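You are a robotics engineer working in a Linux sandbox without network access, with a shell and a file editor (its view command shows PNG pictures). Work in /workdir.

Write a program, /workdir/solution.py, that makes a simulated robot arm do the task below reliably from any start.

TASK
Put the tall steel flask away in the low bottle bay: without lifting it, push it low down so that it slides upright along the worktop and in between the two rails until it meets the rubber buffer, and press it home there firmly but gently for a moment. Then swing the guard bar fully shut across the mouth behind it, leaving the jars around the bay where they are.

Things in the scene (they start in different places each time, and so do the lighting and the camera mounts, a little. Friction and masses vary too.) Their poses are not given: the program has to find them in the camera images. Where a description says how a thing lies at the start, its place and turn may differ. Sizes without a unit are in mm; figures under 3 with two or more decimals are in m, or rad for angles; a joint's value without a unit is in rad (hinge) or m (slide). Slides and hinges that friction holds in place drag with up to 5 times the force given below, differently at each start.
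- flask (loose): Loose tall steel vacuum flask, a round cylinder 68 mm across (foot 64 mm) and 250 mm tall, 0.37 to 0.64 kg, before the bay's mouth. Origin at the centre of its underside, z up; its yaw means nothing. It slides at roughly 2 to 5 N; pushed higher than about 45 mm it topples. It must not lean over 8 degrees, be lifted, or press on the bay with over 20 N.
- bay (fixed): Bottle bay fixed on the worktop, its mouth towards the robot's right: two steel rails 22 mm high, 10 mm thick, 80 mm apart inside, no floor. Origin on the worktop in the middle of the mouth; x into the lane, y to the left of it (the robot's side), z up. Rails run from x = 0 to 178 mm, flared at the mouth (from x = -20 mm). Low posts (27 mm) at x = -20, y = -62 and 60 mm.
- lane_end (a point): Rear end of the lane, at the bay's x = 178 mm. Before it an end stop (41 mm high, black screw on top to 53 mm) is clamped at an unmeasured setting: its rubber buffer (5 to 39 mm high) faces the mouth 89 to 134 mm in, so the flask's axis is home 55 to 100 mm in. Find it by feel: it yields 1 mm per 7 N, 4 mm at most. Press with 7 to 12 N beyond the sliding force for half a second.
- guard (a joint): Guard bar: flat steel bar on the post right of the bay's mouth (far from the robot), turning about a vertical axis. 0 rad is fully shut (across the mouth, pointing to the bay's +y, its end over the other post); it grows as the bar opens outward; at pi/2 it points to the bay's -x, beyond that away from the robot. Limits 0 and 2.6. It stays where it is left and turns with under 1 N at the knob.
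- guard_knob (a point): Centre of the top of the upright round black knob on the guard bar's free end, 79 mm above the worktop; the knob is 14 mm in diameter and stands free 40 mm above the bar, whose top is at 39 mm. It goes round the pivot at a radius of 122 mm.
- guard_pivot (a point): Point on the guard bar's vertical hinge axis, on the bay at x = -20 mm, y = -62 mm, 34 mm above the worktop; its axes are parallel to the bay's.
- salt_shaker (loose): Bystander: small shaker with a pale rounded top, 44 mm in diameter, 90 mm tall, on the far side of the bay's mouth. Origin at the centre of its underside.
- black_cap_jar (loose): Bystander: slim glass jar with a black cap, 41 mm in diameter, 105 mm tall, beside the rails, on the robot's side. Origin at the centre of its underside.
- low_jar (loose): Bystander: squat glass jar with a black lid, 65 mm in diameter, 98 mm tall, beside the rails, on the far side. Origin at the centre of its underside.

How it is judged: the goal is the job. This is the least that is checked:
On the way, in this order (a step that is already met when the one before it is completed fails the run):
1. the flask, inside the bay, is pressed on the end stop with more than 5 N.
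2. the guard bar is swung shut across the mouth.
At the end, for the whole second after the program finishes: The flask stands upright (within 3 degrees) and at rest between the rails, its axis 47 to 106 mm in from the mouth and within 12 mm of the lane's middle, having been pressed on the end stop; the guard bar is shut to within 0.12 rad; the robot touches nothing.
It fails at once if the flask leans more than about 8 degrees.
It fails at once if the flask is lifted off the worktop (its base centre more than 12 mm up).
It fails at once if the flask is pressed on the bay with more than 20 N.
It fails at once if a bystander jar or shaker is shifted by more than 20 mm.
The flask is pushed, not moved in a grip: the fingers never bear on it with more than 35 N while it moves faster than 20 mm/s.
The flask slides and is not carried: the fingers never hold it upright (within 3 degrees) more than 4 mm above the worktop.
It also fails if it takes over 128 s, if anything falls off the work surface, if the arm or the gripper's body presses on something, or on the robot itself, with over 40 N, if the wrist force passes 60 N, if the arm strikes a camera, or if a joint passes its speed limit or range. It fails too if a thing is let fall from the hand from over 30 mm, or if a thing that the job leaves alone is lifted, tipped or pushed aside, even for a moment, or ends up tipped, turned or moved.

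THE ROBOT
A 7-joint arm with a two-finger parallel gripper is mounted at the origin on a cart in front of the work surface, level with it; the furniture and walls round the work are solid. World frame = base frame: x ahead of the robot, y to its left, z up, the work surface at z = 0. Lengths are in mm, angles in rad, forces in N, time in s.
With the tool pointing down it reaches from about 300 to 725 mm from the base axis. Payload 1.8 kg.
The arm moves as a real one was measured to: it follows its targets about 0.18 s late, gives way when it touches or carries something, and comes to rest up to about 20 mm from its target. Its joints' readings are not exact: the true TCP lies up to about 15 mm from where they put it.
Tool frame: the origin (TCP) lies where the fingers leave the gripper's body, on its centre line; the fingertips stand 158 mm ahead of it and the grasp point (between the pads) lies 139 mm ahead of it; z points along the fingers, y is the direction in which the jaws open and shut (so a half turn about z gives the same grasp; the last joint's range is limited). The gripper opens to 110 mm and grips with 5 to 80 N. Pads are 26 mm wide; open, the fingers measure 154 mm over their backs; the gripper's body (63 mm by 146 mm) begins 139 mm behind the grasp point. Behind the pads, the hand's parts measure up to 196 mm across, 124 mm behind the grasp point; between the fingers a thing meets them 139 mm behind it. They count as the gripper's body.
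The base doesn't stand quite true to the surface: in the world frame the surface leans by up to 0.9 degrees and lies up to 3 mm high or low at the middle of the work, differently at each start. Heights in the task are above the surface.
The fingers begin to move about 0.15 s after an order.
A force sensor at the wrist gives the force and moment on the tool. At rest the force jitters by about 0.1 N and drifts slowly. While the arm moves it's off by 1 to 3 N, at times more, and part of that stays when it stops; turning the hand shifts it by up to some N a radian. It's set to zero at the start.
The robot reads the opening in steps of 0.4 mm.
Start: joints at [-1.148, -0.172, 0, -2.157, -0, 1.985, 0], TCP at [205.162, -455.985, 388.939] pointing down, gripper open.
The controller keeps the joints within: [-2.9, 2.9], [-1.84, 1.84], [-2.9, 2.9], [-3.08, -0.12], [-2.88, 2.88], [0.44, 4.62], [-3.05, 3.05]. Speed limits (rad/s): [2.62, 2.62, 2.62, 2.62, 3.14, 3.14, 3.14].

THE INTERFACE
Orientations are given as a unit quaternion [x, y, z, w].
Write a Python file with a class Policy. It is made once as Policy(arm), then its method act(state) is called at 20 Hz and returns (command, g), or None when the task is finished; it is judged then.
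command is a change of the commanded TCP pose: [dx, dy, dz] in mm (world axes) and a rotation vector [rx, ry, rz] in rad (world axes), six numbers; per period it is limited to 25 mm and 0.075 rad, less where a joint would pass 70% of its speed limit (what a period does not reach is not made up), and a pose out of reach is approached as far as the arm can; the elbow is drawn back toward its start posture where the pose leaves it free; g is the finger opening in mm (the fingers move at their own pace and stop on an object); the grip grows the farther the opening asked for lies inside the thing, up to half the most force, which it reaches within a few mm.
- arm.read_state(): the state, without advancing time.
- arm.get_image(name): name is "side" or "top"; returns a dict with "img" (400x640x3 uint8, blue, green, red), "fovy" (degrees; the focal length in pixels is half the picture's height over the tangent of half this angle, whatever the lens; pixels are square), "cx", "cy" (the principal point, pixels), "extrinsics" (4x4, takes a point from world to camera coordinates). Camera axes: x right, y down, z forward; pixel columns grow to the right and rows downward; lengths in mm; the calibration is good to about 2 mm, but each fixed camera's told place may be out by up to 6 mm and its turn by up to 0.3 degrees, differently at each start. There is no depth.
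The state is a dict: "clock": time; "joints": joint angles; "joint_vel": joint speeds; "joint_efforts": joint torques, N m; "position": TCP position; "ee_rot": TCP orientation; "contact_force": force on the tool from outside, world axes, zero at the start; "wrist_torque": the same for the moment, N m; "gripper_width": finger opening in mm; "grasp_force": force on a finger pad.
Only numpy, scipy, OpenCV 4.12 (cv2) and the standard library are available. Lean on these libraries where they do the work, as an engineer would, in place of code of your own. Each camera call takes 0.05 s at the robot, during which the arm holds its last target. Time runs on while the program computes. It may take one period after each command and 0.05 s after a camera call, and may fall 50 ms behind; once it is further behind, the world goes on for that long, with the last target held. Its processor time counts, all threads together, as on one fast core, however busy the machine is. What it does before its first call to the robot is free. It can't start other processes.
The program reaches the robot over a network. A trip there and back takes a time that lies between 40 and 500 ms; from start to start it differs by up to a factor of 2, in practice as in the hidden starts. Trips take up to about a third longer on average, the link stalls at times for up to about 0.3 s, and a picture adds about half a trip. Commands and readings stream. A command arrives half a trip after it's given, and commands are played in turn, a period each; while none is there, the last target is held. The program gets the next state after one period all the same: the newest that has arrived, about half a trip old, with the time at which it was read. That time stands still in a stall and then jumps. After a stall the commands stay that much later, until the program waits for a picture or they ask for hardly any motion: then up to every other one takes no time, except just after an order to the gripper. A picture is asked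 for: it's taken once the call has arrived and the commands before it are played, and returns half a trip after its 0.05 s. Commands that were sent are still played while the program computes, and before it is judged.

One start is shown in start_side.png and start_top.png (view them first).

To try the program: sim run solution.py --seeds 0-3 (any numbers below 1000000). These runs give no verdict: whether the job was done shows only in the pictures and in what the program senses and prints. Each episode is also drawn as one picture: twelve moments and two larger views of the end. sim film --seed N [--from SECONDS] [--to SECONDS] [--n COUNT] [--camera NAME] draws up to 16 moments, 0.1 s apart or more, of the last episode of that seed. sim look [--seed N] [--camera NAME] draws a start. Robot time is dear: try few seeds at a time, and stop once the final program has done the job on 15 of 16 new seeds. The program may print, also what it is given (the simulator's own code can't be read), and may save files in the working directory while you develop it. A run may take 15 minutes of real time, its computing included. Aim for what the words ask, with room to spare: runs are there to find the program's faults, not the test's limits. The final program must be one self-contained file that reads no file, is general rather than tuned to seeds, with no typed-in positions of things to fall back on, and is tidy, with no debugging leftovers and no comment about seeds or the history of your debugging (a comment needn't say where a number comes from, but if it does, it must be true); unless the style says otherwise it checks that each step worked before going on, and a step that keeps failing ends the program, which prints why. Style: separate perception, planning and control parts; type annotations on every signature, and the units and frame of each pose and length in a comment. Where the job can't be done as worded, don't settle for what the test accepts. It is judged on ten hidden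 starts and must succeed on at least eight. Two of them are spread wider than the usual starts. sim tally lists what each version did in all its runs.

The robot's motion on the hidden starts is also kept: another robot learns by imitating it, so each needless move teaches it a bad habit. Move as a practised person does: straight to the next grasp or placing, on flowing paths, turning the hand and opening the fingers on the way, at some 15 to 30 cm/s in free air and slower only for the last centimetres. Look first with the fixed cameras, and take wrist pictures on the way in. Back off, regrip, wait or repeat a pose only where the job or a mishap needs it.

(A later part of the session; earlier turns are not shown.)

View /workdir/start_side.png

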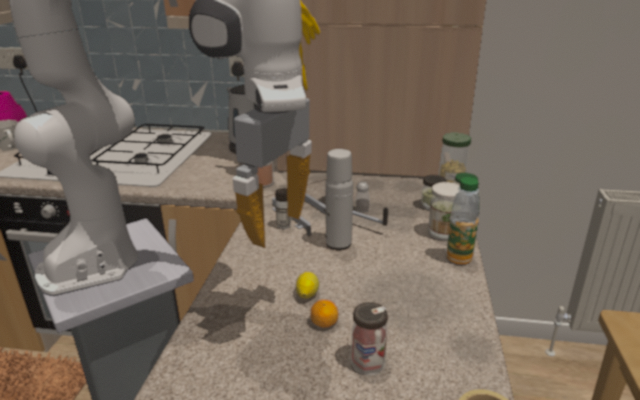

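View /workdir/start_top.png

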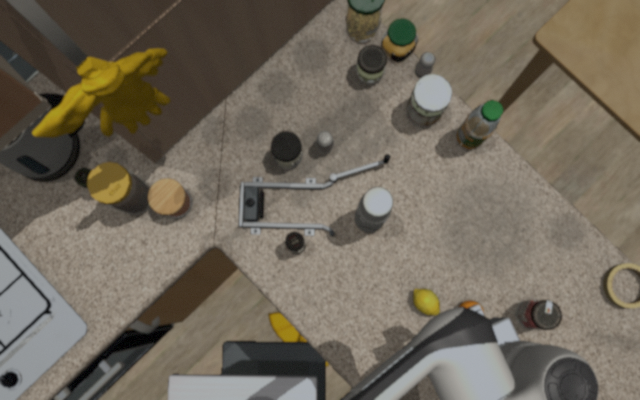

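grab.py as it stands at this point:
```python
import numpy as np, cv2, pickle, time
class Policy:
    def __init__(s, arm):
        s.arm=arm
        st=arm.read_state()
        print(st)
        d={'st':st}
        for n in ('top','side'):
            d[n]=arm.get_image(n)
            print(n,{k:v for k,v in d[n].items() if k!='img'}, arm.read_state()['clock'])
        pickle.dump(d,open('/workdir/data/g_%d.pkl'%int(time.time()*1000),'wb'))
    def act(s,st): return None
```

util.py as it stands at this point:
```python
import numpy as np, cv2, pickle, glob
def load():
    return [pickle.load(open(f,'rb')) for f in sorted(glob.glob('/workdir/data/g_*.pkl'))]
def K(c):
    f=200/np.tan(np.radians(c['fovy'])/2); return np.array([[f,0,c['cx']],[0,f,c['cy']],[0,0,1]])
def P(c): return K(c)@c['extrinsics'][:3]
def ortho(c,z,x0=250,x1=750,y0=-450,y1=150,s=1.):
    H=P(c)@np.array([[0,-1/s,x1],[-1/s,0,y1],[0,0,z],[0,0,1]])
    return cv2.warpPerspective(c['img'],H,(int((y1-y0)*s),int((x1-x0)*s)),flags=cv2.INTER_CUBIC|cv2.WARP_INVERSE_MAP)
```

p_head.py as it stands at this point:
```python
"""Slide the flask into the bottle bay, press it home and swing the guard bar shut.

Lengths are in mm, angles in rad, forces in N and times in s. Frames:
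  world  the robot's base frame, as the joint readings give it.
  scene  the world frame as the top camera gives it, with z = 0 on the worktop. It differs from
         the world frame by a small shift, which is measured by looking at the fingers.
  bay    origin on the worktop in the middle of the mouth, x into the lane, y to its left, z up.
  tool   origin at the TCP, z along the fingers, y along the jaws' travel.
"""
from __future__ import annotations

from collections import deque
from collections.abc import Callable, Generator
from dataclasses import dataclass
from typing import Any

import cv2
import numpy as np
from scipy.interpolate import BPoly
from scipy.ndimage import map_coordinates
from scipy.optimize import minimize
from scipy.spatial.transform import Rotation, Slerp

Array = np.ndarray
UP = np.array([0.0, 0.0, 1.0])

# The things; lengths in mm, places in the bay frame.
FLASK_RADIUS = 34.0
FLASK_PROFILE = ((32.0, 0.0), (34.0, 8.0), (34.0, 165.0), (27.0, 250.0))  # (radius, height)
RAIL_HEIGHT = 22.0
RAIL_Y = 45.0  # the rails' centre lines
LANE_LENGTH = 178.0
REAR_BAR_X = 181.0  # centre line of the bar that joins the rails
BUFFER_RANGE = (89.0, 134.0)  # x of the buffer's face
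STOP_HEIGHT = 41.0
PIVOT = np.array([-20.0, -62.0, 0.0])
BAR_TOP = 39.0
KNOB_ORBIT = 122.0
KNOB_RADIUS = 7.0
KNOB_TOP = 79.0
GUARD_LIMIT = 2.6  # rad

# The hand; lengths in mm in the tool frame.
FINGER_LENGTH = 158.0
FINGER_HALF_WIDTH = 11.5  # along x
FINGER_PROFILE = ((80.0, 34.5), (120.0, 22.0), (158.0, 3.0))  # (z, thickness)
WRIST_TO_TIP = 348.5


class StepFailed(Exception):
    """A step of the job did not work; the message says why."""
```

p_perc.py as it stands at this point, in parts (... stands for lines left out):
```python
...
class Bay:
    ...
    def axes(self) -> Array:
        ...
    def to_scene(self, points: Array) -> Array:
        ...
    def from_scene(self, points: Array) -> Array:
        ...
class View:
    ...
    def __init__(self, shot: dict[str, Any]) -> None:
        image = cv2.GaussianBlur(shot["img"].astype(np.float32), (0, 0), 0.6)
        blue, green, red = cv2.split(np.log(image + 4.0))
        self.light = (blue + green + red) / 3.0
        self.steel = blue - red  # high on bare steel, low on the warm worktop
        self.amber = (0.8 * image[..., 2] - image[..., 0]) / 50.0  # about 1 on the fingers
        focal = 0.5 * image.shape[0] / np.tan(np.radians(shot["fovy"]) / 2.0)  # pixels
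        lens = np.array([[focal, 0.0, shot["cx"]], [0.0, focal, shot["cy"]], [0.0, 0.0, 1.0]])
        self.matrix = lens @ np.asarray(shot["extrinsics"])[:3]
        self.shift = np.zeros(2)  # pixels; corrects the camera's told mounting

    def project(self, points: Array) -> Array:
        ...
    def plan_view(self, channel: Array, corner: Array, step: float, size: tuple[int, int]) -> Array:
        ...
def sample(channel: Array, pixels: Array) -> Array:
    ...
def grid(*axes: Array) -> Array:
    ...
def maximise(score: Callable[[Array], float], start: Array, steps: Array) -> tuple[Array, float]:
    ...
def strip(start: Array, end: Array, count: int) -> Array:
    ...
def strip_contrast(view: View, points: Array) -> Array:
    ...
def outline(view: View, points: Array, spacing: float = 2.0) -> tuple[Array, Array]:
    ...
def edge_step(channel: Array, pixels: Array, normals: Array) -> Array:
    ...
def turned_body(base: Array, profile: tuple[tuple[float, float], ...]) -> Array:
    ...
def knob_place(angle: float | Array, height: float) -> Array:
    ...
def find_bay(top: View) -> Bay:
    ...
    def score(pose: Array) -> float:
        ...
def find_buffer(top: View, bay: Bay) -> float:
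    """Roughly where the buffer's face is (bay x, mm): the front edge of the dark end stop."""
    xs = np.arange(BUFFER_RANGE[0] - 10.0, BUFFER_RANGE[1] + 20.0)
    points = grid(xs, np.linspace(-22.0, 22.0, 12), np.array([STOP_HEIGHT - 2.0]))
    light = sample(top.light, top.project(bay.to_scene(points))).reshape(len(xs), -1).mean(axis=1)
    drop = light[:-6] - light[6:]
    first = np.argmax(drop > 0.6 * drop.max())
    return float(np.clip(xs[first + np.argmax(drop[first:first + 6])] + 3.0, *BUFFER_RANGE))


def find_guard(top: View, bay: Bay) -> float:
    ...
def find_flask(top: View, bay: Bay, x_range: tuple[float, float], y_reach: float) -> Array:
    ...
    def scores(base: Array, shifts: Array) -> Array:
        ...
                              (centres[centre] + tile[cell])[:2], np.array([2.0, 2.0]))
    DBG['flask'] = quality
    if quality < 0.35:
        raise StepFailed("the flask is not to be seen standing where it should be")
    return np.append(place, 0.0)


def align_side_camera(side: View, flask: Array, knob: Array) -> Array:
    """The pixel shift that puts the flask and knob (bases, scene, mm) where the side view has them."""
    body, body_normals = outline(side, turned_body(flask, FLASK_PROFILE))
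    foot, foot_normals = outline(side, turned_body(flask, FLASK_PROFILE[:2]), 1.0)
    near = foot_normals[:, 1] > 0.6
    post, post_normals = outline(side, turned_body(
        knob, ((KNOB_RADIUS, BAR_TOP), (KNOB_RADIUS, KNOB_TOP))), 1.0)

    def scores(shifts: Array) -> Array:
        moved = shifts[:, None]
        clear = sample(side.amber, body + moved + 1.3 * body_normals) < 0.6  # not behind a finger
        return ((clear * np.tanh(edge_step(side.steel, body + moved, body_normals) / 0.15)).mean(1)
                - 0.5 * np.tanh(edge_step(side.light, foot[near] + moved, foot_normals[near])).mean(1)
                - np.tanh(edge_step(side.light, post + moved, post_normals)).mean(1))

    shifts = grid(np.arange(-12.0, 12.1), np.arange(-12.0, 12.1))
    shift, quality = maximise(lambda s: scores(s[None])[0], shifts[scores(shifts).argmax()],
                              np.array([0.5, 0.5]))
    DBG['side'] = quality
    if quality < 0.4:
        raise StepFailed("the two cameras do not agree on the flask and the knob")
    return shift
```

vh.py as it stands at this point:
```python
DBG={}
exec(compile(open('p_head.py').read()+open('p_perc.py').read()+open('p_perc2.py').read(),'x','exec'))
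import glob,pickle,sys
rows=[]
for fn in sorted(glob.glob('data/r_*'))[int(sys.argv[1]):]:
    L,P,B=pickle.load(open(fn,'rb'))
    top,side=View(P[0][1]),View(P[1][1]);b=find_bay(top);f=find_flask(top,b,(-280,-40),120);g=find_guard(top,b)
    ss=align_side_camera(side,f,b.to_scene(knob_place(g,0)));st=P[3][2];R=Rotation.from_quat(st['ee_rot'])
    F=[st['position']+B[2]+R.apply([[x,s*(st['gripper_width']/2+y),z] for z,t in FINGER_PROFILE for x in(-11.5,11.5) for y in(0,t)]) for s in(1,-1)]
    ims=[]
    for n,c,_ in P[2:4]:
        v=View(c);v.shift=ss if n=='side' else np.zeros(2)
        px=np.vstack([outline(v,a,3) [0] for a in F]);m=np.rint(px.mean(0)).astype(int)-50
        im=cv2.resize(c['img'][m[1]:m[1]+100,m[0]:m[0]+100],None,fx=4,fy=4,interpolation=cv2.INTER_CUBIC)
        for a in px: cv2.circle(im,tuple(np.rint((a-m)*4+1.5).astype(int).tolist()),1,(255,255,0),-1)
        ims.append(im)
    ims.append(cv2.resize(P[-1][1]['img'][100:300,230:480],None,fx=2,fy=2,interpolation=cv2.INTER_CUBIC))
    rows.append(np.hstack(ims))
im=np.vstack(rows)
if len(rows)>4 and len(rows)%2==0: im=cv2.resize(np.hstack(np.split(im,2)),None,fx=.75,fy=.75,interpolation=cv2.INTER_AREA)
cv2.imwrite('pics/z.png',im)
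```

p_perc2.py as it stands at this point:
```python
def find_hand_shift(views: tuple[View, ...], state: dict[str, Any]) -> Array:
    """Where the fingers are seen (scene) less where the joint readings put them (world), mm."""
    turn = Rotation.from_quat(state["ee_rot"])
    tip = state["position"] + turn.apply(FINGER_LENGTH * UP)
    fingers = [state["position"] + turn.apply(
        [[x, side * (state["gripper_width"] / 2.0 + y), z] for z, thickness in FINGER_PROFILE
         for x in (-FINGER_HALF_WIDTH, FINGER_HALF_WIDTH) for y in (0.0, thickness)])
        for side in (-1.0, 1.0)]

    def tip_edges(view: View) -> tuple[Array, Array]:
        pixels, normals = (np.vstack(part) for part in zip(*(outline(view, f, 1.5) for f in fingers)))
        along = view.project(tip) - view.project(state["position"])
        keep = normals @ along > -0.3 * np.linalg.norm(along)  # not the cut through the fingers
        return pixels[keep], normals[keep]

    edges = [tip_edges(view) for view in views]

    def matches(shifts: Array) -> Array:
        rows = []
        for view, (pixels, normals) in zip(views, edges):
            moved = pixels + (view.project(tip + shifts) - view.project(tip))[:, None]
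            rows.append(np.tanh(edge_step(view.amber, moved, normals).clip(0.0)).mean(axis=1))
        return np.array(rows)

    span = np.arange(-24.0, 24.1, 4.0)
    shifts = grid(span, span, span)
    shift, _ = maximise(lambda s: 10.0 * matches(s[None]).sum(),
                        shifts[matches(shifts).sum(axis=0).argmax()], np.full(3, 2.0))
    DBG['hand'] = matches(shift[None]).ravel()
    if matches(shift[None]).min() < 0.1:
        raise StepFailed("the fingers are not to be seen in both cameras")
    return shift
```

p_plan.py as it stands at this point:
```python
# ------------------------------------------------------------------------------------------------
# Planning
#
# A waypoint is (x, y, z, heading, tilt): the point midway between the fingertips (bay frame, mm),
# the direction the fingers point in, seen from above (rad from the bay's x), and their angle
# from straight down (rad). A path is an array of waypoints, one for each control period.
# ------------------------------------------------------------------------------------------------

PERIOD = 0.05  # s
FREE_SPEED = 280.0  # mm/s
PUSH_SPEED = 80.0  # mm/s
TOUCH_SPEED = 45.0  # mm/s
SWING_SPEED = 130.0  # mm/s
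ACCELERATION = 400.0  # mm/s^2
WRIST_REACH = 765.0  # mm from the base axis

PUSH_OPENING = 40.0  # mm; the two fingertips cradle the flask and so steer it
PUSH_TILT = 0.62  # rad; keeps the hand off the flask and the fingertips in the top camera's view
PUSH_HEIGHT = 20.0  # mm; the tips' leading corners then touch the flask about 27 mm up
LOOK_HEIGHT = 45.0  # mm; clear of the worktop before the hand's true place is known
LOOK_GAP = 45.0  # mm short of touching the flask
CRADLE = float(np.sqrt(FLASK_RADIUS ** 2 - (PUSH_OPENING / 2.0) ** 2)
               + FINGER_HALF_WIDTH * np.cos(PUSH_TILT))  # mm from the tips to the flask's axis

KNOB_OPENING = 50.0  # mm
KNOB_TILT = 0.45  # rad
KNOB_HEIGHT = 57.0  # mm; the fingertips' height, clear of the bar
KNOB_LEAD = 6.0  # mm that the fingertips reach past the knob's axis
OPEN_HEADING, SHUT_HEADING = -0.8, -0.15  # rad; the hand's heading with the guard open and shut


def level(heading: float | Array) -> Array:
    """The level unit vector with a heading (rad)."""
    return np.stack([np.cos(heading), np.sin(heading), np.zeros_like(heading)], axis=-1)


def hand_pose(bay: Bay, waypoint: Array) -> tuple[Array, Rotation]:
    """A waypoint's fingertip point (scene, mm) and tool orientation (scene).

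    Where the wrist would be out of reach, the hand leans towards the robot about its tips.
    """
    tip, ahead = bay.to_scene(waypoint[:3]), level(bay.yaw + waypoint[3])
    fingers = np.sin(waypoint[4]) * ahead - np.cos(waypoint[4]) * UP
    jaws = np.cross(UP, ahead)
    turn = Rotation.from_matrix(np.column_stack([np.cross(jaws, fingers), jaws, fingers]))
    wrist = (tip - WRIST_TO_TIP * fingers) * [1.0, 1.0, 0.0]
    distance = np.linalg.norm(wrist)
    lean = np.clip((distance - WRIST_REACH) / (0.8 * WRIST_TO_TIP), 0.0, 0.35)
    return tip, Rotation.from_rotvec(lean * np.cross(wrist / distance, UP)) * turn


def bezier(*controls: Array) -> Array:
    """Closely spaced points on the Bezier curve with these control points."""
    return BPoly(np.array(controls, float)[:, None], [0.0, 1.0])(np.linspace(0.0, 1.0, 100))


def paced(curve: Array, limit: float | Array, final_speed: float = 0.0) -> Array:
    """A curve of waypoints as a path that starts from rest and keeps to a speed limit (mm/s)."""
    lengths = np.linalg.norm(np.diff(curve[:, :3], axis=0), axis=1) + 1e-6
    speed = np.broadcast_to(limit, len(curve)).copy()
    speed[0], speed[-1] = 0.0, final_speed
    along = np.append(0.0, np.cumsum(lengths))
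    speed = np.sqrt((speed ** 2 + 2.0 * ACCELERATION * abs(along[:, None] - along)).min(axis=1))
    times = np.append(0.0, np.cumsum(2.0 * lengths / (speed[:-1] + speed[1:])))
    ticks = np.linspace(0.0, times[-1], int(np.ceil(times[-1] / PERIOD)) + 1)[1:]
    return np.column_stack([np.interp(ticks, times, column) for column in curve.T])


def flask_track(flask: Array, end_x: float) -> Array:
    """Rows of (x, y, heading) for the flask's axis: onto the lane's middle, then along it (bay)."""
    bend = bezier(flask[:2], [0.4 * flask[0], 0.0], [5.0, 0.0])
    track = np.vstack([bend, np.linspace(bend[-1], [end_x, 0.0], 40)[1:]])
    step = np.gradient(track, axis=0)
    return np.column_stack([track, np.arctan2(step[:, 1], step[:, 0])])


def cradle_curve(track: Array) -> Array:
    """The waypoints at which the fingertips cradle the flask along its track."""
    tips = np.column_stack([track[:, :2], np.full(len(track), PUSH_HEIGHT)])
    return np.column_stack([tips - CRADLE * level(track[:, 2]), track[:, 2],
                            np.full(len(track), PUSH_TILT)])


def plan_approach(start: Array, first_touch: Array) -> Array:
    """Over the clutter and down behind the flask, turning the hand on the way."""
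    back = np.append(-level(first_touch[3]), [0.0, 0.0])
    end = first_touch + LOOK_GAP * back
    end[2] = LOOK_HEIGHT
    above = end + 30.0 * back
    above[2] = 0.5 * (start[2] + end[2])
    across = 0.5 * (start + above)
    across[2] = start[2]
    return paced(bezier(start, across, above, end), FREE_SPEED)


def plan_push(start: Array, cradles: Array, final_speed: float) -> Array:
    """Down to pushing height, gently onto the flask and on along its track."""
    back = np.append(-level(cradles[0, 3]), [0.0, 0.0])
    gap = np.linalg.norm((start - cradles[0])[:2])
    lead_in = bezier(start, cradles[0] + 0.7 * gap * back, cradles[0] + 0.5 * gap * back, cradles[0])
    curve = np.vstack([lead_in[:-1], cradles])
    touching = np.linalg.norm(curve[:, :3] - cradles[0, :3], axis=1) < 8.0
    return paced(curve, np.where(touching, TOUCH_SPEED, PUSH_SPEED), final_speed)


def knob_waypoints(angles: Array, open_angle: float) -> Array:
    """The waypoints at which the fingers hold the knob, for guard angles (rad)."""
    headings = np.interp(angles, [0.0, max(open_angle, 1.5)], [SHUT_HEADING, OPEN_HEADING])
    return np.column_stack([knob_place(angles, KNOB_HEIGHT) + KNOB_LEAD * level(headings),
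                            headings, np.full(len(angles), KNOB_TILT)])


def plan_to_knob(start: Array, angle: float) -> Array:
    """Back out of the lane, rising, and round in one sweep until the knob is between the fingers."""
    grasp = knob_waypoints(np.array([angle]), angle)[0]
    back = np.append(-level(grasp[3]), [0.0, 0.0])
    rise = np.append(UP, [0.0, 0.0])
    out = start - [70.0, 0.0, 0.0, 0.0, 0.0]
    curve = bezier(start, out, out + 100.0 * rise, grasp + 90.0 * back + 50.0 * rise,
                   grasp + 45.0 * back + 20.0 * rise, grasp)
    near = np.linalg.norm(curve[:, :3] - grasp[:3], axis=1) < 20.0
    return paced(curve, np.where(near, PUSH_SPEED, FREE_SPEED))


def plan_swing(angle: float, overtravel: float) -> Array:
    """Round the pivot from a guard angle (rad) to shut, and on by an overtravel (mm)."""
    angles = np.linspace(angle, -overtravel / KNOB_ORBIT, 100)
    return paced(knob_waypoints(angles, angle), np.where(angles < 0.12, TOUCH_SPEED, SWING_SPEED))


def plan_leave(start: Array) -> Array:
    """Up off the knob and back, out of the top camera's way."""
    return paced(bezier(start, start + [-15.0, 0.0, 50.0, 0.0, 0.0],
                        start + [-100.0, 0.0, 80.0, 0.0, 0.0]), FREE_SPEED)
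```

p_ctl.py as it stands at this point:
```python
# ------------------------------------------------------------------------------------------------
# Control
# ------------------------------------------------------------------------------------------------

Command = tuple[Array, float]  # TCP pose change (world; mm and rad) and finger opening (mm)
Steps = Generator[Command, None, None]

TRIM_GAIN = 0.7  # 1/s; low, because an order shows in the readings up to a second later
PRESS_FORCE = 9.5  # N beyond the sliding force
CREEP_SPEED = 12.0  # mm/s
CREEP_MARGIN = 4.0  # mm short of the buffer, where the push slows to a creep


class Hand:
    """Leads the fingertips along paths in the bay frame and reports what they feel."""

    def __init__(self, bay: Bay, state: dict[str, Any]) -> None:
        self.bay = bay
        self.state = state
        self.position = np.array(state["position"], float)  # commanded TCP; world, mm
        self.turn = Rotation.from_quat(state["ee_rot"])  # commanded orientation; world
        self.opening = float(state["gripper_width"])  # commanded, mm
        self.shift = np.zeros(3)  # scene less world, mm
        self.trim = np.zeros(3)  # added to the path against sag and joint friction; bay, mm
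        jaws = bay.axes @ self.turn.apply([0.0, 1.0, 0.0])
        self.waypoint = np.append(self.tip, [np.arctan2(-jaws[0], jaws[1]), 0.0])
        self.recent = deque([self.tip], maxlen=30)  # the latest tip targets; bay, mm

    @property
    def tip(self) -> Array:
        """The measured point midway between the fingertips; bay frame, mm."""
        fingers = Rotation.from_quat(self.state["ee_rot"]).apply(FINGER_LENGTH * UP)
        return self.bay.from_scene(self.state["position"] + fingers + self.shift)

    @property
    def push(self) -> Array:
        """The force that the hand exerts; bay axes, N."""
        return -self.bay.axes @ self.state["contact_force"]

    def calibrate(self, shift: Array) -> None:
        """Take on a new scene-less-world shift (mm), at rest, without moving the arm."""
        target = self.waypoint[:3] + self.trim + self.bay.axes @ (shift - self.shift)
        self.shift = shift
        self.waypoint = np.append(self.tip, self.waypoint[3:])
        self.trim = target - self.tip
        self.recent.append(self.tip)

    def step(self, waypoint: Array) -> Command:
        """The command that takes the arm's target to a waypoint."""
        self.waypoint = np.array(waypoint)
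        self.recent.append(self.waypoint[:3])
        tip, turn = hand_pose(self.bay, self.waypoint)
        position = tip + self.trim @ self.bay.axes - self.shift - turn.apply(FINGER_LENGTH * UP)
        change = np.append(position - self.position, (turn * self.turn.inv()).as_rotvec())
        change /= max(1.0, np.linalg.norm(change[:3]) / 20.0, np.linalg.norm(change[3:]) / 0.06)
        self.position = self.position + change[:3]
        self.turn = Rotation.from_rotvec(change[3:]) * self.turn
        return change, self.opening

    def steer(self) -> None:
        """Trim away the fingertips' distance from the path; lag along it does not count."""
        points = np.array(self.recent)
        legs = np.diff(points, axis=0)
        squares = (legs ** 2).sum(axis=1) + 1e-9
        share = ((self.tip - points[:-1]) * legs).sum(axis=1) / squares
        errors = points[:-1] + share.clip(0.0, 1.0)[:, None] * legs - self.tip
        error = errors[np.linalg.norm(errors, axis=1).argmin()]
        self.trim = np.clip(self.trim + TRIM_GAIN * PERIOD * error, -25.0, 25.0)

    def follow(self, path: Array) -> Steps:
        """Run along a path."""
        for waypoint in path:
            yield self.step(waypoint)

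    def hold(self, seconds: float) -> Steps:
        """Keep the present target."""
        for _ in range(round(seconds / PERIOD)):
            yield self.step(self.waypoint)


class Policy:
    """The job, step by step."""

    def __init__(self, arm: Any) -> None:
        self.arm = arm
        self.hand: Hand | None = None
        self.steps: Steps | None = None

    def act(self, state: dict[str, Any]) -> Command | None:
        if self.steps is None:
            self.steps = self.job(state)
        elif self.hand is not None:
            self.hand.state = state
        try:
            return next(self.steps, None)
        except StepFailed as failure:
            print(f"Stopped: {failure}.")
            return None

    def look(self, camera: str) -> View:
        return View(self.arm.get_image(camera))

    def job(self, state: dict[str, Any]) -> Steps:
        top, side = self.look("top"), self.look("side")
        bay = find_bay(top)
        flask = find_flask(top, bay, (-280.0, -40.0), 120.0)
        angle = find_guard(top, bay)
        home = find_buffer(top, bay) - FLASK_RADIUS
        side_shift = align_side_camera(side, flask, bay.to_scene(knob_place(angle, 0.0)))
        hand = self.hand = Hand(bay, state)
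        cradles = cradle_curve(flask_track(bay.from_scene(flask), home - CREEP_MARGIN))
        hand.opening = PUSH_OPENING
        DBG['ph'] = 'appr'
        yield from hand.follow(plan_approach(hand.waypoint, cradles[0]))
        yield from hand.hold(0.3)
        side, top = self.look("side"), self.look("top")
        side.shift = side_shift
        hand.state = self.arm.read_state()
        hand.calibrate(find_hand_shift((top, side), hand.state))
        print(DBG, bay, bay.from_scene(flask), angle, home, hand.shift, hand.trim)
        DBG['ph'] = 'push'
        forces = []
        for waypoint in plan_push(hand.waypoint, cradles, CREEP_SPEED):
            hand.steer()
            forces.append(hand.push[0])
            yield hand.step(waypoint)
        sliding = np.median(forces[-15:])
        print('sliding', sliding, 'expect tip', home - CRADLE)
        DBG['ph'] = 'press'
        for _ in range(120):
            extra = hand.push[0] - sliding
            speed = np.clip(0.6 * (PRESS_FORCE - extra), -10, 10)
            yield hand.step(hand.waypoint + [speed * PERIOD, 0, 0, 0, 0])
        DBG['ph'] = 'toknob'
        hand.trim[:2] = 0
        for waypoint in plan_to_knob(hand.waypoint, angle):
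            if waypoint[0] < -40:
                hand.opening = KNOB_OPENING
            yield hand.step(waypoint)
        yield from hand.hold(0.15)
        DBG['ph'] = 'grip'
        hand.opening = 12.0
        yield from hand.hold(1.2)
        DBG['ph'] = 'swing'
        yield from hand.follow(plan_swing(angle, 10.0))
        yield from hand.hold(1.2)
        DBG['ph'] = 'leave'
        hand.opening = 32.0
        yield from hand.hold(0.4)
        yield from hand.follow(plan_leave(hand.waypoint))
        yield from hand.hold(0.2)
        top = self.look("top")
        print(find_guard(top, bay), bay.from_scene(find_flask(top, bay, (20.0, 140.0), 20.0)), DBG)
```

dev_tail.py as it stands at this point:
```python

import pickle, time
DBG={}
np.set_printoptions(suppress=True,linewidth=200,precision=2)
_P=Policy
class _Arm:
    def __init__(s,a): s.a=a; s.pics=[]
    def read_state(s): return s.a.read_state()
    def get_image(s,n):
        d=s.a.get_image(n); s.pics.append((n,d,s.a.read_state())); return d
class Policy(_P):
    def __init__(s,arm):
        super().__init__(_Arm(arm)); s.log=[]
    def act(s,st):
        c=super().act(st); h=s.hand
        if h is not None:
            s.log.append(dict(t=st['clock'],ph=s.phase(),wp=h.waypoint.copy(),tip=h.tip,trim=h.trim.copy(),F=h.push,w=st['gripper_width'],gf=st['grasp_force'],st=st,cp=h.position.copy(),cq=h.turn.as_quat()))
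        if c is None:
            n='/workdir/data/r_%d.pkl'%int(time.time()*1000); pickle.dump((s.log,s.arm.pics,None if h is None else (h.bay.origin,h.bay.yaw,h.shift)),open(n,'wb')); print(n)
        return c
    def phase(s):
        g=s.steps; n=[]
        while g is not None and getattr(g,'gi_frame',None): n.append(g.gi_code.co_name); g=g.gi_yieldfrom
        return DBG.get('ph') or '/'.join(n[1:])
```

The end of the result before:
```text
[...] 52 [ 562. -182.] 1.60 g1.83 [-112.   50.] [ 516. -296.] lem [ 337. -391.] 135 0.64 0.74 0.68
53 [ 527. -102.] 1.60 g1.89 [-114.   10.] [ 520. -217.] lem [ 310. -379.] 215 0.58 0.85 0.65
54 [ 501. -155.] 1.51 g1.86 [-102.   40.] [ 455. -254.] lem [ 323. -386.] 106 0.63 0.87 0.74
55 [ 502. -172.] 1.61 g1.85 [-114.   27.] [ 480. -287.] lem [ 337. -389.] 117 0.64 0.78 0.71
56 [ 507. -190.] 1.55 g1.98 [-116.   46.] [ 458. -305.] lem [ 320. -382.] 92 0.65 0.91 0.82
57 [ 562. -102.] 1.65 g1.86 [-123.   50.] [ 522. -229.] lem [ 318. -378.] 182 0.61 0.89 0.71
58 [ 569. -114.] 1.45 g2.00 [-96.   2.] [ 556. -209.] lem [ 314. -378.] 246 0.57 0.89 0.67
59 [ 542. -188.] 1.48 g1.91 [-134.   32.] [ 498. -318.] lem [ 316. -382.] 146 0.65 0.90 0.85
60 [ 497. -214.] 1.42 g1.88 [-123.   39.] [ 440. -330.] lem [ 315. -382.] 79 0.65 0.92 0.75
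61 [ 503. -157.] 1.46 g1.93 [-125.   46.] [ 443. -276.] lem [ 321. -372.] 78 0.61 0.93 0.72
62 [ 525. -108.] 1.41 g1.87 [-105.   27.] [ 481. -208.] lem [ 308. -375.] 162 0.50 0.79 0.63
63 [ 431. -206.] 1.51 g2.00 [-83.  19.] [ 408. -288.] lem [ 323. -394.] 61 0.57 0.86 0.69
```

```bash
cd /workdir; for s in 112 131 159 145 117 123; do sim run grab.py --seeds $s | grep ^seed; done; python3 -c "
from util import *
D=load()[12:]
im=[ortho(d['top'],27,220,660,-560,0) for d in D]
cv2.imwrite('pics/o.png',np.vstack([np.hstack(im[i:i+3]) for i in range(0,6,3)]))"; python3 tp.py 12
```

View /workdir/pics/o.png

```text
seed 112: ran (2.96 s)
seed 131: ran (2.68 s)
seed 159: ran (2.95 s)
seed 145: ran (2.39 s)
seed 117: ran (2.34 s)
seed 123: ran (2.65 s)
[ 440. -189.] 1.41 g 1.87 buf 94 [ 388. -317.] [-135.   30.] [3.2 3. ] {'bay': 0.61, 'guard': [0.699999988079071, 1.2899999618530273], 'flask': 0.91, 'side': 1.11} t 0.04 0.10
[ 460. -188.] 1.45 g 1.81 buf 100 [ 391. -315.] [-135.   52.] [0.4 1. ] {'bay': 0.72, 'guard': [0.75, 1.2000000476837158], 'flask': 0.94, 'side': 0.98} t 0.03 0.09
[ 422. -206.] 1.49 g 1.98 buf 127 [ 393. -294.] [-90.  21.] [ 1.5 -0.3] {'bay': 0.57, 'guard': [0.6899999976158142, 1.0], 'flask': 0.94, 'side': 0.66} t 0.05 0.17
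[ 425. -179.] 1.47 g 1.96 buf 117 [ 378. -269.] [-94.  38.] [0.7 0.2] {'bay': 0.65, 'guard': [0.800000011920929, 1.100000023841858], 'flask': 0.97, 'side': 0.74} t 0.16 0.21
[ 509. -247.] 1.51 g 1.83 buf 128 [ 486. -363.] [-118.   15.] [3.9 0.2] {'bay': 0.59, 'guard': [0.699999988079071, 1.3799999952316284], 'flask': 0.91, 'side': 1.02} t 0.07 0.19
[ 489. -256.] 1.46 g 1.84 buf 99 [ 432. -384.] [-134.   43.] [3.3 0. ] {'bay': 0.62, 'guard': [0.7099999785423279, 1.2200000286102295], 'flask': 0.93, 'side': 1.13} t 0.05 0.17
```

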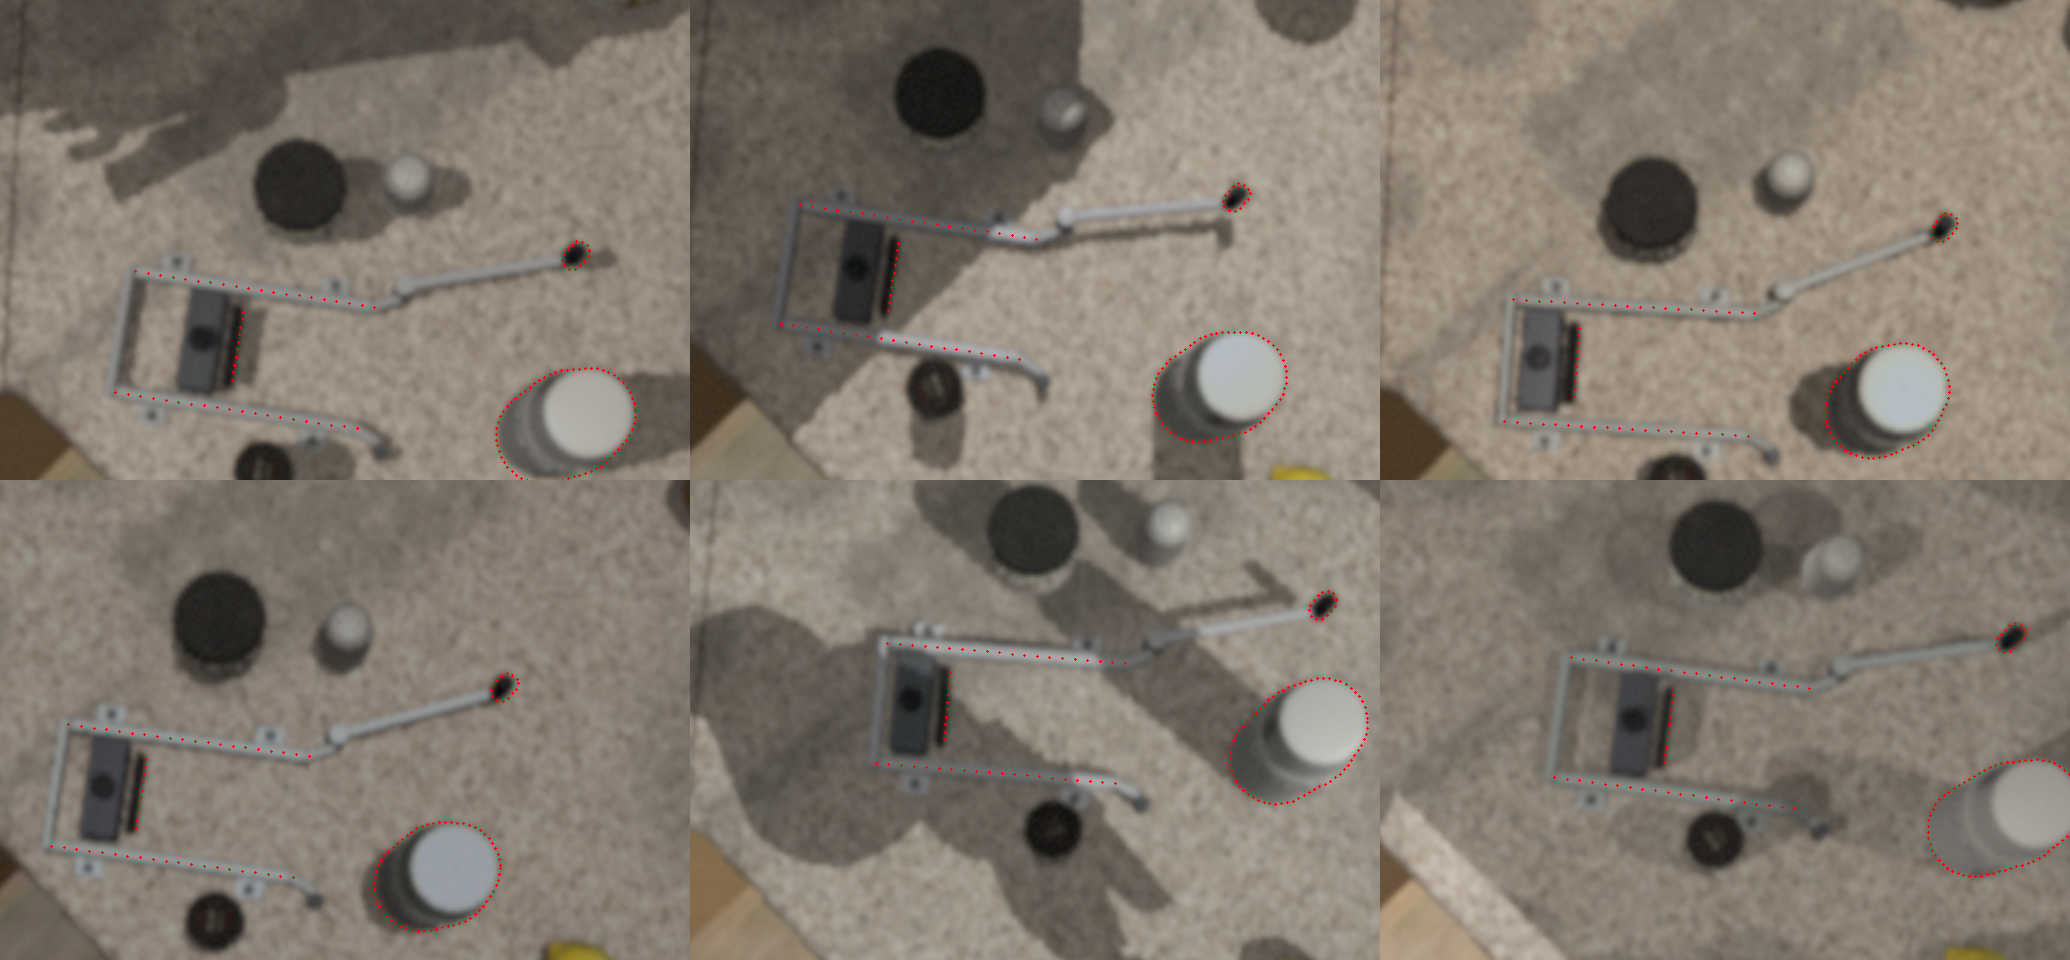

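```bash
cd /workdir; python3 - <<'E'
s=open('p_head.py').read()
s=s.replace("from scipy.spatial.transform import Rotation, Slerp","from scipy.spatial.distance import cdist\nfrom scipy.spatial.transform import Rotation")
s=s.replace("STOP_HEIGHT = 41.0\n","HOME_RANGE = (47.0, 106.0)  # x of the flask's axis when it is put away\n")
s=s.replace("GUARD_LIMIT = 2.6  # rad\n","GUARD_LIMIT = 2.6  # rad\nFRUIT_RADIUS = 28.0\n")
open('p_head.py','w').write(s)
s=open('p_perc.py').read()
s=s.replace("np.array([STOP_HEIGHT - 2.0])","np.array([10.0])")
s=s.replace("""        self.amber = (0.8 * image[..., 2] - image[..., 0]) / 50.0  # about 1 on the fingers
""","""        self.amber = np.minimum(  # about 1 on the fingers, 0 on the worktop and on yellow things
            (0.8 * image[..., 2] - image[..., 0]) / 50.0, (0.92 * image[..., 2] - image[..., 1]) / 16.0)
""").replace("if quality < 0.4:","if quality < 0.25:")
s=s.replace("def align_side_camera",'''def find_fruit(top: View, bay: Bay) -> Array:
    """Balls (x, y, z, radius; bay frame, mm) that fill the colourful things before the mouth."""
    xs, ys = np.arange(-360.0, -60.0, 4.0), np.arange(-200.0, 240.0, 4.0)
    points = grid(xs, ys, np.array([FRUIT_RADIUS]))
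    vivid = sample(top.steel, top.project(bay.to_scene(points))).reshape(len(xs), -1) < -1.0
    radii = 4.0 * cv2.distanceTransform(vivid.astype(np.uint8), cv2.DIST_L2, 5).ravel()
    return np.column_stack([points, radii])[radii > 14.0]


def align_side_camera''')
open('p_perc.py','w').write(s)

s=open('p_perc2.py').read()
s=s.replace('''def find_hand_shift''','''def finger_points(opening: float) -> Array:
    """Points on the edges of both fingers' front halves (tool frame, mm), shape (2, n, 3)."""
    zs = np.linspace(FINGER_PROFILE[0][0], FINGER_LENGTH, 7)
    thicknesses = np.interp(zs, *zip(*FINGER_PROFILE))
    finger = np.array([[x, opening / 2.0 + y, z] for z, thickness in zip(zs, thicknesses)
                       for x in (-FINGER_HALF_WIDTH, FINGER_HALF_WIDTH) for y in (0.0, thickness)])
    return np.stack([finger, finger * [1.0, -1.0, 1.0]])


def find_hand_shift''')
a=s.index("    fingers = [state");b=s.index("\n    def tip_edges")
s=s[:a]+'    fingers = state["position"] + finger_points(state["gripper_width"]) @ turn.as_matrix().T\n'+s[b:]
open('p_perc2.py','w').write(s)

s=open('p_plan.py').read()
s=s.replace("PUSH_TILT = 0.62","PUSH_TILT = 0.57").replace("about 27 mm up","about 26 mm up")
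s=s.replace("LOOK_HEIGHT = 45.0  # mm; clear of the worktop before","LOOK_HEIGHT = 70.0  # mm; clear of the worktop and fruit before").replace("LOOK_GAP = 45.0","LOOK_GAP = 32.0")
s=s.replace("KNOB_OPENING = 50.0","KNOB_OPENING = 60.0").replace("SWING_SPEED = 130.0","SWING_SPEED = 150.0")
s=s.replace("ACCELERATION =","CREEP_SPEED = 25.0  # mm/s\nACCELERATION =")
a=s.index("def flask_track");b=s.index("def knob_waypoints")
s=s[:a]+'''def moved(waypoint: Array, back: float = 0.0, up: float = 0.0) -> Array:
    """A waypoint drawn back against its heading and raised, mm."""
    return waypoint + np.append(up * UP - back * level(waypoint[3]), [0.0, 0.0])


def cradle_curve(flask: Array, heading: float, end_x: float) -> Array:
    """Waypoints that push the flask (bay, mm) off on a heading (rad) and up the lane to end_x."""
    start = np.array([min(flask[0], end_x - 10.0), flask[1]])
    join = np.array([np.clip(start[0] + 30.0, 5.0, end_x - 1.0), 0.0])  # on the lane's middle
    span = np.linalg.norm(join - start)
    bend = bezier(start, start + 0.33 * span * level(heading)[:2], join - [0.3 * span, 0.0], join)
    track = np.vstack([bend, np.linspace(join, [end_x, 0.0], 40)[1:]])
    step = np.gradient(track, axis=0)
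    headings = np.arctan2(step[:, 1], step[:, 0])
    tips = np.column_stack([track, np.full(len(track), PUSH_HEIGHT)]) - CRADLE * level(headings)
    return np.column_stack([tips, headings, np.full(len(track), PUSH_TILT)])


def look_waypoint(first_touch: Array) -> Array:
    """Where the hand pauses behind the flask for the cameras to measure it."""
    return moved(first_touch, LOOK_GAP, LOOK_HEIGHT - PUSH_HEIGHT)


def lead_in(start: Array, first_touch: Array) -> Array:
    """Waypoints that come down steeply behind the flask and meet it level."""
    return bezier(start, moved(first_touch, 22.0, 8.0), moved(first_touch, 16.0), first_touch)[:-1]


def clearance(bay: Bay, cradles: Array, balls: Array) -> float:
    """The least gap (mm) between the fingers and balls (bay frame) as a push begins."""
    fingers = finger_points(PUSH_OPENING).reshape(-1, 3) - FINGER_LENGTH * UP
    waypoints = np.vstack([lead_in(look_waypoint(cradles[0]), cradles[0])[::20], cradles[:45:15]])
    poses = [hand_pose(bay, waypoint) for waypoint in waypoints]
    points = bay.from_scene(np.vstack([tip + turn.apply(fingers) for tip, turn in poses]))
    return float((cdist(points, balls[:, :3]) - balls[:, 3]).min())


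def choose_cradles(bay: Bay, flask: Array, end_x: float, balls: Array) -> Array:
    """The most direct push of the flask (bay, mm) that keeps the fingers clear of the balls."""
    direct = np.arctan2(-flask[1], max(-0.65 * flask[0], 30.0))
    options = []
    for detour in (0.0, 0.15, -0.15, 0.3, -0.3, 0.45, -0.45, 0.6, 0.75):  # rad
        cradles = cradle_curve(flask, direct + detour, end_x)
        gap = clearance(bay, cradles, balls)
        DBG.setdefault('gap', []).append(round(gap))
        if gap > 18.0:
            return cradles
        options.append((gap - 8.0 * abs(detour), cradles))
    return max(options, key=lambda option: option[0])[1]


def plan_approach(start: Array, first_touch: Array) -> Array:
    """Over the clutter and down behind the flask, turning the hand on the way."""
    end = look_waypoint(first_touch)
    above = moved(end, 35.0, 0.5 * (start[2] - end[2]))
    across = 0.5 * (start + above)
    across[2] = start[2]
    return paced(bezier(start, across, above, end), FREE_SPEED)


def plan_push(start: Array, cradles: Array) -> Array:
    """Down to pushing height, gently onto the flask and on along its track."""
    curve = np.vstack([lead_in(start, cradles[0]), cradles])
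    touching = np.linalg.norm(curve[:, :3] - cradles[0, :3], axis=1) < 8.0
    return paced(curve, np.where(touching, TOUCH_SPEED, PUSH_SPEED), CREEP_SPEED)


'''+s[b:]
a=s.index("def plan_to_knob");b=s.index("def plan_swing")
s=s[:a]+'''def plan_to_knob(start: Array, angle: float) -> Array:
    """Back and up, then round in one sweep until the knob is between the fingers."""
    grasp = knob_waypoints(np.array([angle]), angle)[0]
    curve = bezier(start, moved(start, 70.0), moved(start, 70.0, 120.0 - start[2]),
                   moved(grasp, 90.0, 50.0), moved(grasp, 45.0, 20.0), grasp)
    near = np.linalg.norm(curve[:, :3] - grasp[:3], axis=1) < 20.0
    return paced(curve, np.where(near, PUSH_SPEED, FREE_SPEED))


'''+s[b:]
a=s.index("def plan_swing")
s=s[:a]+'''def plan_swing(angle: float) -> Array:
    """Round the pivot from a guard angle (rad) to shut, and far enough on to lean on its stop."""
    angles = np.linspace(angle, -SHUT_OVERTRAVEL / KNOB_ORBIT, 100)
    return paced(knob_waypoints(angles, angle), np.where(angles < 0.08, TOUCH_SPEED, SWING_SPEED))


def plan_leave(start: Array) -> Array:
    """Up off the knob and back, out of the top camera's way."""
    return paced(bezier(start, moved(start, 25.0, 45.0), moved(start, 100.0, 70.0)), FREE_SPEED)


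'''
s=s.replace("OPEN_HEADING, SHUT","SHUT_OVERTRAVEL = 18.0  # mm; the arm gives way by this much at about 7 N\nOPEN_HEADING, SHUT",1)
open('p_plan.py','w').write(s)

s=open('p_ctl.py').read()
a=s.index("Steps = Gen");b=s.index("class Hand")
s=s[:a]+'''Steps = Generator[Command, None, None]
Attempt = Generator[Command, None, str | None]  # ends with what went wrong, if anything did

ATTEMPTS = 3
LOOP_DELAY = 0.85  # s from an order to its effect in the readings
ARM_STIFFNESS = 0.55  # N/mm at the fingertips, on the high side
TRIM_GAIN = 0.7  # 1/s
CREEP_MARGIN = 3.0  # mm short of where the buffer is seen; from there it is found by feel
PRESS_FORCE = 9.5  # N beyond the sliding force
PRESS_TOLERANCE = 1.5  # N
JAM_FORCE = 16.0  # N
GRIP_OPENING = 9.0  # mm; a light grip, in which the knob can turn
RELEASE_OPENING = 34.0  # mm
SHUT_TOLERANCE = 0.06  # rad


'''+s[b:]
s=s.replace('''    def calibrate''','''    @property
    def still(self) -> bool:
        """Whether the arm is at rest."""
        return bool(np.abs(self.state["joint_vel"]).max() < 0.02)

    @property
    def gripping(self) -> bool:
        """Whether the fingers have closed on the knob."""
        return self.state["gripper_width"] < 2.0 * KNOB_RADIUS + 1.0 and self.state["grasp_force"] > 2.0

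    def calibrate''')
s=s.replace('''            yield self.step(self.waypoint)


class Policy''','''            yield self.step(self.waypoint)

    def wait(self, done: Callable[[], bool], seconds: float) -> Generator[Command, None, bool]:
        """Keep the present target until a condition holds; ends with whether it came to."""
        for _ in range(round(seconds / PERIOD)):
            if done():
                return True
            yield self.step(self.waypoint)
        return False


def push_home(hand: Hand, path: Array) -> Attempt:
    """Slide the flask along a path up the lane, then press it on the buffer."""
    unloaded = hand.push[0]
    sliding = deque([unloaded], maxlen=15)  # N, from before the buffer can be met
    for waypoint in path:
        if hand.push[0] - unloaded > JAM_FORCE:
            return "the flask jammed on its way into the bay"
        sliding.append(hand.push[0])
        hand.steer()
        yield hand.step(waypoint)

    # The readings answer to the target of LOOP_DELAY ago, so the force still missing is made up
    # from that target: the hand creeps until the buffer is met and the force does not overshoot.
    delay = round(LOOP_DELAY / PERIOD)
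    targets = deque([hand.waypoint[0]] * delay, maxlen=delay)  # bay x, mm
    held = 0.0  # s
    for _ in range(round(10.0 / PERIOD)):
        if hand.tip[0] < path[-1, 0] - 8.0:
            sliding.append(hand.push[0])
        missing = PRESS_FORCE - (hand.push[0] - np.median(sliding))
        flask_x = hand.tip[0] + CRADLE
        if flask_x > HOME_RANGE[1] + 8.0:
            return "the fingers went up the lane without the flask meeting the buffer"
        held = held + PERIOD if abs(missing) < PRESS_TOLERANCE else 0.0
        if held > 0.3:  # the orders already on their way hold it for the rest of the half second
            DBG['press'] = np.round([flask_x, np.median(sliding) - unloaded, missing], 1)
            return None if flask_x > HOME_RANGE[0] else "the flask stuck short of the buffer"
        speed = np.clip(6.0 * (targets[0] + missing / ARM_STIFFNESS - hand.waypoint[0]),
                        -CREEP_SPEED, CREEP_SPEED)
        yield hand.step(moved(hand.waypoint, -speed * PERIOD))
        targets.append(hand.waypoint[0])
    return "the press on the buffer did not settle"


def swing_guard(hand: Hand, angle: float) -> Steps:
    """Take the knob at a guard angle (rad), swing it shut if it is held, let go and stand clear."""
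    hand.trim[:2] = 0.0  # it was learned for the pushing direction
    for waypoint in plan_to_knob(hand.waypoint, angle):
        if waypoint[0] < PIVOT[0] - 20.0:  # out from between the rails
            hand.opening = KNOB_OPENING
        yield hand.step(waypoint)
    yield from hand.hold(0.1)
    hand.opening = GRIP_OPENING
    if (yield from hand.wait(lambda: hand.gripping, 2.5)):
        yield from hand.follow(plan_swing(angle))
        yield from hand.wait(lambda: hand.still, 2.0)
        DBG['shut'] = hand.tip.round(1), hand.push.round(1), hand.state['grasp_force']
        unstrained = np.append(hand.tip, hand.waypoint[3:])
        hand.opening = RELEASE_OPENING
        yield from hand.follow(np.linspace(hand.waypoint, unstrained, 7)[1:])
    else:
        hand.opening = KNOB_OPENING
        yield from hand.hold(0.5)
    yield from hand.follow(plan_leave(hand.waypoint))
    yield from hand.hold(0.15)


class Policy''')
a=s.index("    def look(")
s=s[:a]+'''    def look(self, camera: str) -> View:
        return View(self.arm.get_image(camera))

    def job(self, state: dict[str, Any]) -> Steps:
        """Look, put the flask away and shut the guard."""
        top, side = self.look("top"), self.look("side")
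        bay = find_bay(top)
        flask = find_flask(top, bay, (-280.0, -40.0), 120.0)
        angle = find_guard(top, bay)
        side_shift = align_side_camera(side, flask, bay.to_scene(knob_place(angle, 0.0)))
        knob = [np.append(knob_place(angle, z), KNOB_RADIUS) for z in np.linspace(BAR_TOP, KNOB_TOP, 4)]
        obstacles = np.vstack([find_fruit(top, bay), knob])
        end_x = find_buffer(top, bay) - FLASK_RADIUS - CREEP_MARGIN
        DBG['scene'] = np.r_[bay.origin[:2], bay.yaw, bay.from_scene(flask)[:2], angle, end_x + CREEP_MARGIN]
        self.hand = Hand(bay, state)
        yield from self.stow_flask(self.hand, flask, end_x, obstacles, side_shift)
        yield from self.shut_guard(self.hand, angle)

    def stow_flask(self, hand: Hand, flask: Array, end_x: float, obstacles: Array,
                   side_shift: Array) -> Steps:
        """Push the flask (scene, mm) to end_x (bay, mm) and on until it is pressed home."""
        hand.opening = PUSH_OPENING
        for attempt in range(ATTEMPTS):
            cradles = choose_cradles(hand.bay, hand.bay.from_scene(flask), end_x, obstacles)
            yield from hand.follow(plan_approach(hand.waypoint, cradles[0]))
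            yield from hand.hold(0.35)
            if attempt == 0:
                side, top = self.look("side"), self.look("top")
                side.shift = side_shift
                hand.state = self.arm.read_state()
                hand.calibrate(find_hand_shift((top, side), hand.state))
            path = plan_push(hand.waypoint, cradles)
            fault = yield from push_home(hand, path)
            if fault is None:
                return
            print(f"Backing off: {fault}.")
            reached = np.linalg.norm(path[:, :3] - hand.tip, axis=1).argmin()
            yield from hand.follow(paced(np.vstack([hand.waypoint, path[reached::-1]]), SWING_SPEED))
            yield from hand.hold(0.3)
            flask = find_flask(self.look("top"), hand.bay, (-200.0, 120.0), 120.0)
        raise StepFailed(f"{fault}, {ATTEMPTS} times over")

    def shut_guard(self, hand: Hand, angle: float) -> Steps:
        """Swing the guard shut from an angle (rad), and see that all is as it should be."""
        for _ in range(ATTEMPTS):
            yield from swing_guard(hand, angle)
            top = self.look("top")
            angle = find_guard(top, hand.bay)
            if angle < SHUT_TOLERANCE:
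                flask = hand.bay.from_scene(find_flask(top, hand.bay, (30.0, 150.0), 20.0))
                print(f"Done: the flask stands {flask[0]:.0f} mm in and {flask[1]:.0f} mm off the "
                      f"middle; the guard is at {angle:.2f} rad.")
                return
            print(f"The guard is still {angle:.2f} rad open.")
        raise StepFailed(f"the guard did not shut in {ATTEMPTS} tries")
'''
open('p_ctl.py','w').write(s)
s=open('dev_tail.py').read()
s=s.replace("print(n)","print(n,h.shift if h else 0);print({k:np.round(np.hstack([v]) if k!='shut' else np.hstack(v),2).astype(float).round(2).tolist() for k,v in DBG.items()})").replace("'/'.join(n[1:])","'/'.join(n[2:])")
open('dev_tail.py','w').write(s)
E
cat > tc.py <<'E'
DBG={}
exec(compile(''.join(open(f).read() for f in('p_head.py','p_perc.py','p_perc2.py','p_plan.py')),'x','exec'))
import util,time
for d in util.load():
    DBG.clear()
    top=View(d['top']);b=find_bay(top);g=find_guard(top,b);f=find_flask(top,b,(-280,-40),120)
    sh=align_side_camera(View(d['side']),f,b.to_scene(knob_place(g,0)))
    t=time.process_time();o=find_fruit(top,b);c=choose_cradles(b,b.from_scene(f),70,o)
    print(f.round(),len(o),b.to_scene(o[o[:,3].argmax(),:3]).round(),o[:,3].max().round(),DBG['gap'],c[0,3].round(2),c[:,3].min().round(2),sh.round(1),round(DBG['side'],2),'%.3f'%(time.process_time()-t))
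E
python3 tc.py
```

```text
[ 461. -274.    0.] 24 [ 313. -376.   28.] 18.0 [75] -0.25 -0.25 [4.9 2.3] 1.25 0.004
Traceback (most recent call last):
  File "/workdir/tc.py", line 8, in <module>
    t=time.process_time();o=find_fruit(top,b);c=choose_cradles(b,b.from_scene(f),70,o)
                                                ~~~~~~~~~~~~~~^^^^^^^^^^^^^^^^^^^^^^^^
  File "x", line 446, in choose_cradles
  File "x", line 437, in clearance
ValueError: zero-size array to reduction operation minimum which has no identity
```

```bash
cd /workdir; python3 - <<'E'
s=open('p_perc.py').read()
s=s.replace("""    vivid = sample(top.steel, top.project(bay.to_scene(points))).reshape(len(xs), -1) < -1.0
""","""    steel = sample(top.steel, top.project(bay.to_scene(points))).reshape(len(xs), -1)
    vivid = steel < np.median(steel) - 0.3
""").replace("np.column_stack([points, radii])[radii > 14.0]","np.column_stack([points, np.minimum(radii, FRUIT_RADIUS)])[radii > 14.0]")
open('p_perc.py','w').write(s)
E
sed -i 's/t=time.process_time();o=find_fruit(top,b);/t=time.process_time();o=find_fruit(top,b);print("   lem",(sample(top.steel,top.project(np.array([[310,-388,28.]])))-np.median(top.steel[150:250,300:450])).round(2),np.linalg.norm(o[:,:2]-b.from_scene(f)[:2],axis=1).min().round(),end=" ");/' tc.py; python3 tc.py
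```

```text
   lem [-0.83] 167.0 [ 461. -274.    0.] 73 [ 310. -385.   28.] 26.0 [71] -0.25 -0.25 [4.9 2.3] 1.25 0.004
   lem [-0.86] 208.0 [ 467. -220.    0.] 48 [ 317. -391.   28.] 26.0 [102] -0.63 -0.63 [-1.6  1. ] 1.03 0.004
   lem [-0.79] 219.0 [ 471. -208.    0.] 50 [ 318. -395.   28.] 26.0 [111] -0.49 -0.49 [-1.7 -1.4] 1.02 0.004
   lem [-1.05] 131.0 [ 457. -370.    0.] 55 [ 314. -395.   28.] 26.0 [63] -0.28 -0.28 [-0.3  0.7] 1.24 0.003
   lem [-0.88] 180.0 [ 484. -293.    0.] 50 [ 312. -392.   28.] 26.0 [78] -0.23 -0.23 [ 0.1 -1.2] 1.29 0.004
   lem [-0.84] 241.0 [ 498. -214.    0.] 49 [ 307. -392.   28.] 26.0 [119] -0.24 -0.24 [1.9 0.5] 1.21 0.003
   lem [-0.78] 222.0 [ 510. -257.    0.] 60 [ 311. -399.   28.] 26.0 [104] -0.5 -0.5 [ 0.2 -2.5] 1.31 0.004
   lem [-1.03] 180.0 [ 467. -260.    0.] 57 [ 315. -394.   28.] 26.0 [76] -0.54 -0.54 [-1.8 -0.9] 1.1 0.004
   lem [-0.84] 219.0 [ 470. -205.    0.] 61 [ 321. -389.   28.] 26.0 [110] -0.62 -0.62 [-4.4  2. ] 0.9 0.004
   lem [-1.05] 162.0 [ 469. -299.    0.] 57 [ 310. -398.   28.] 26.0 [59] -0.31 -0.31 [2.2 1.6] 1.05 0.004
   lem [-0.76] 215.0 [ 523. -288.    0.] 54 [ 313. -390.   28.] 26.0 [119] -0.06 -0.06 [-1.6 -1.6] 1.02 0.004
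   lem [-0.98] 186.0 [ 399. -211.    0.] 53 [ 303. -397.   28.] 26.0 [79] -0.54 -0.54 [ 2.  -2.1] 0.68 0.003
   lem [-0.86] 82.0 [ 388. -317.    0.] 52 [ 313. -391.   28.] 26.0 [-7, -8, -4, -2, 2, 5, -1, 11, 9] 0.26 -0.37 [3.2 2.9] 1.14 0.017
   lem [-0.92] 92.0 [ 391. -315.    0.] 51 [ 313. -395.   28.] 26.0 [5, 2, 11, -1, 4, 2, 1, 9, 17] 0.2 -0.55 [0.4 0.9] 1.03 0.017
   lem [-0.9] 112.0 [ 393. -294.    0.] 49 [ 306. -393.   28.] 26.0 [18, 14, 21] -0.5 -0.5 [ 1.5 -0.3] 0.66 0.007
   lem [-0.77] 118.0 [ 378. -269.    0.] 53 [ 311. -389.   28.] 26.0 [25] -0.55 -0.55 [0.7 0.2] 0.74 0.004
   lem [-0.87] 162.0 [ 486. -363.    0.] 56 [ 307. -390.   28.] 26.0 [94] -0.2 -0.2 [3.9 0.2] 1.02 0.004
   lem [-0.83] 98.0 [ 432. -384.    0.] 54 [ 318. -390.   28.] 26.0 [28] -0.46 -0.46 [3.3 0. ] 1.13 0.003
```

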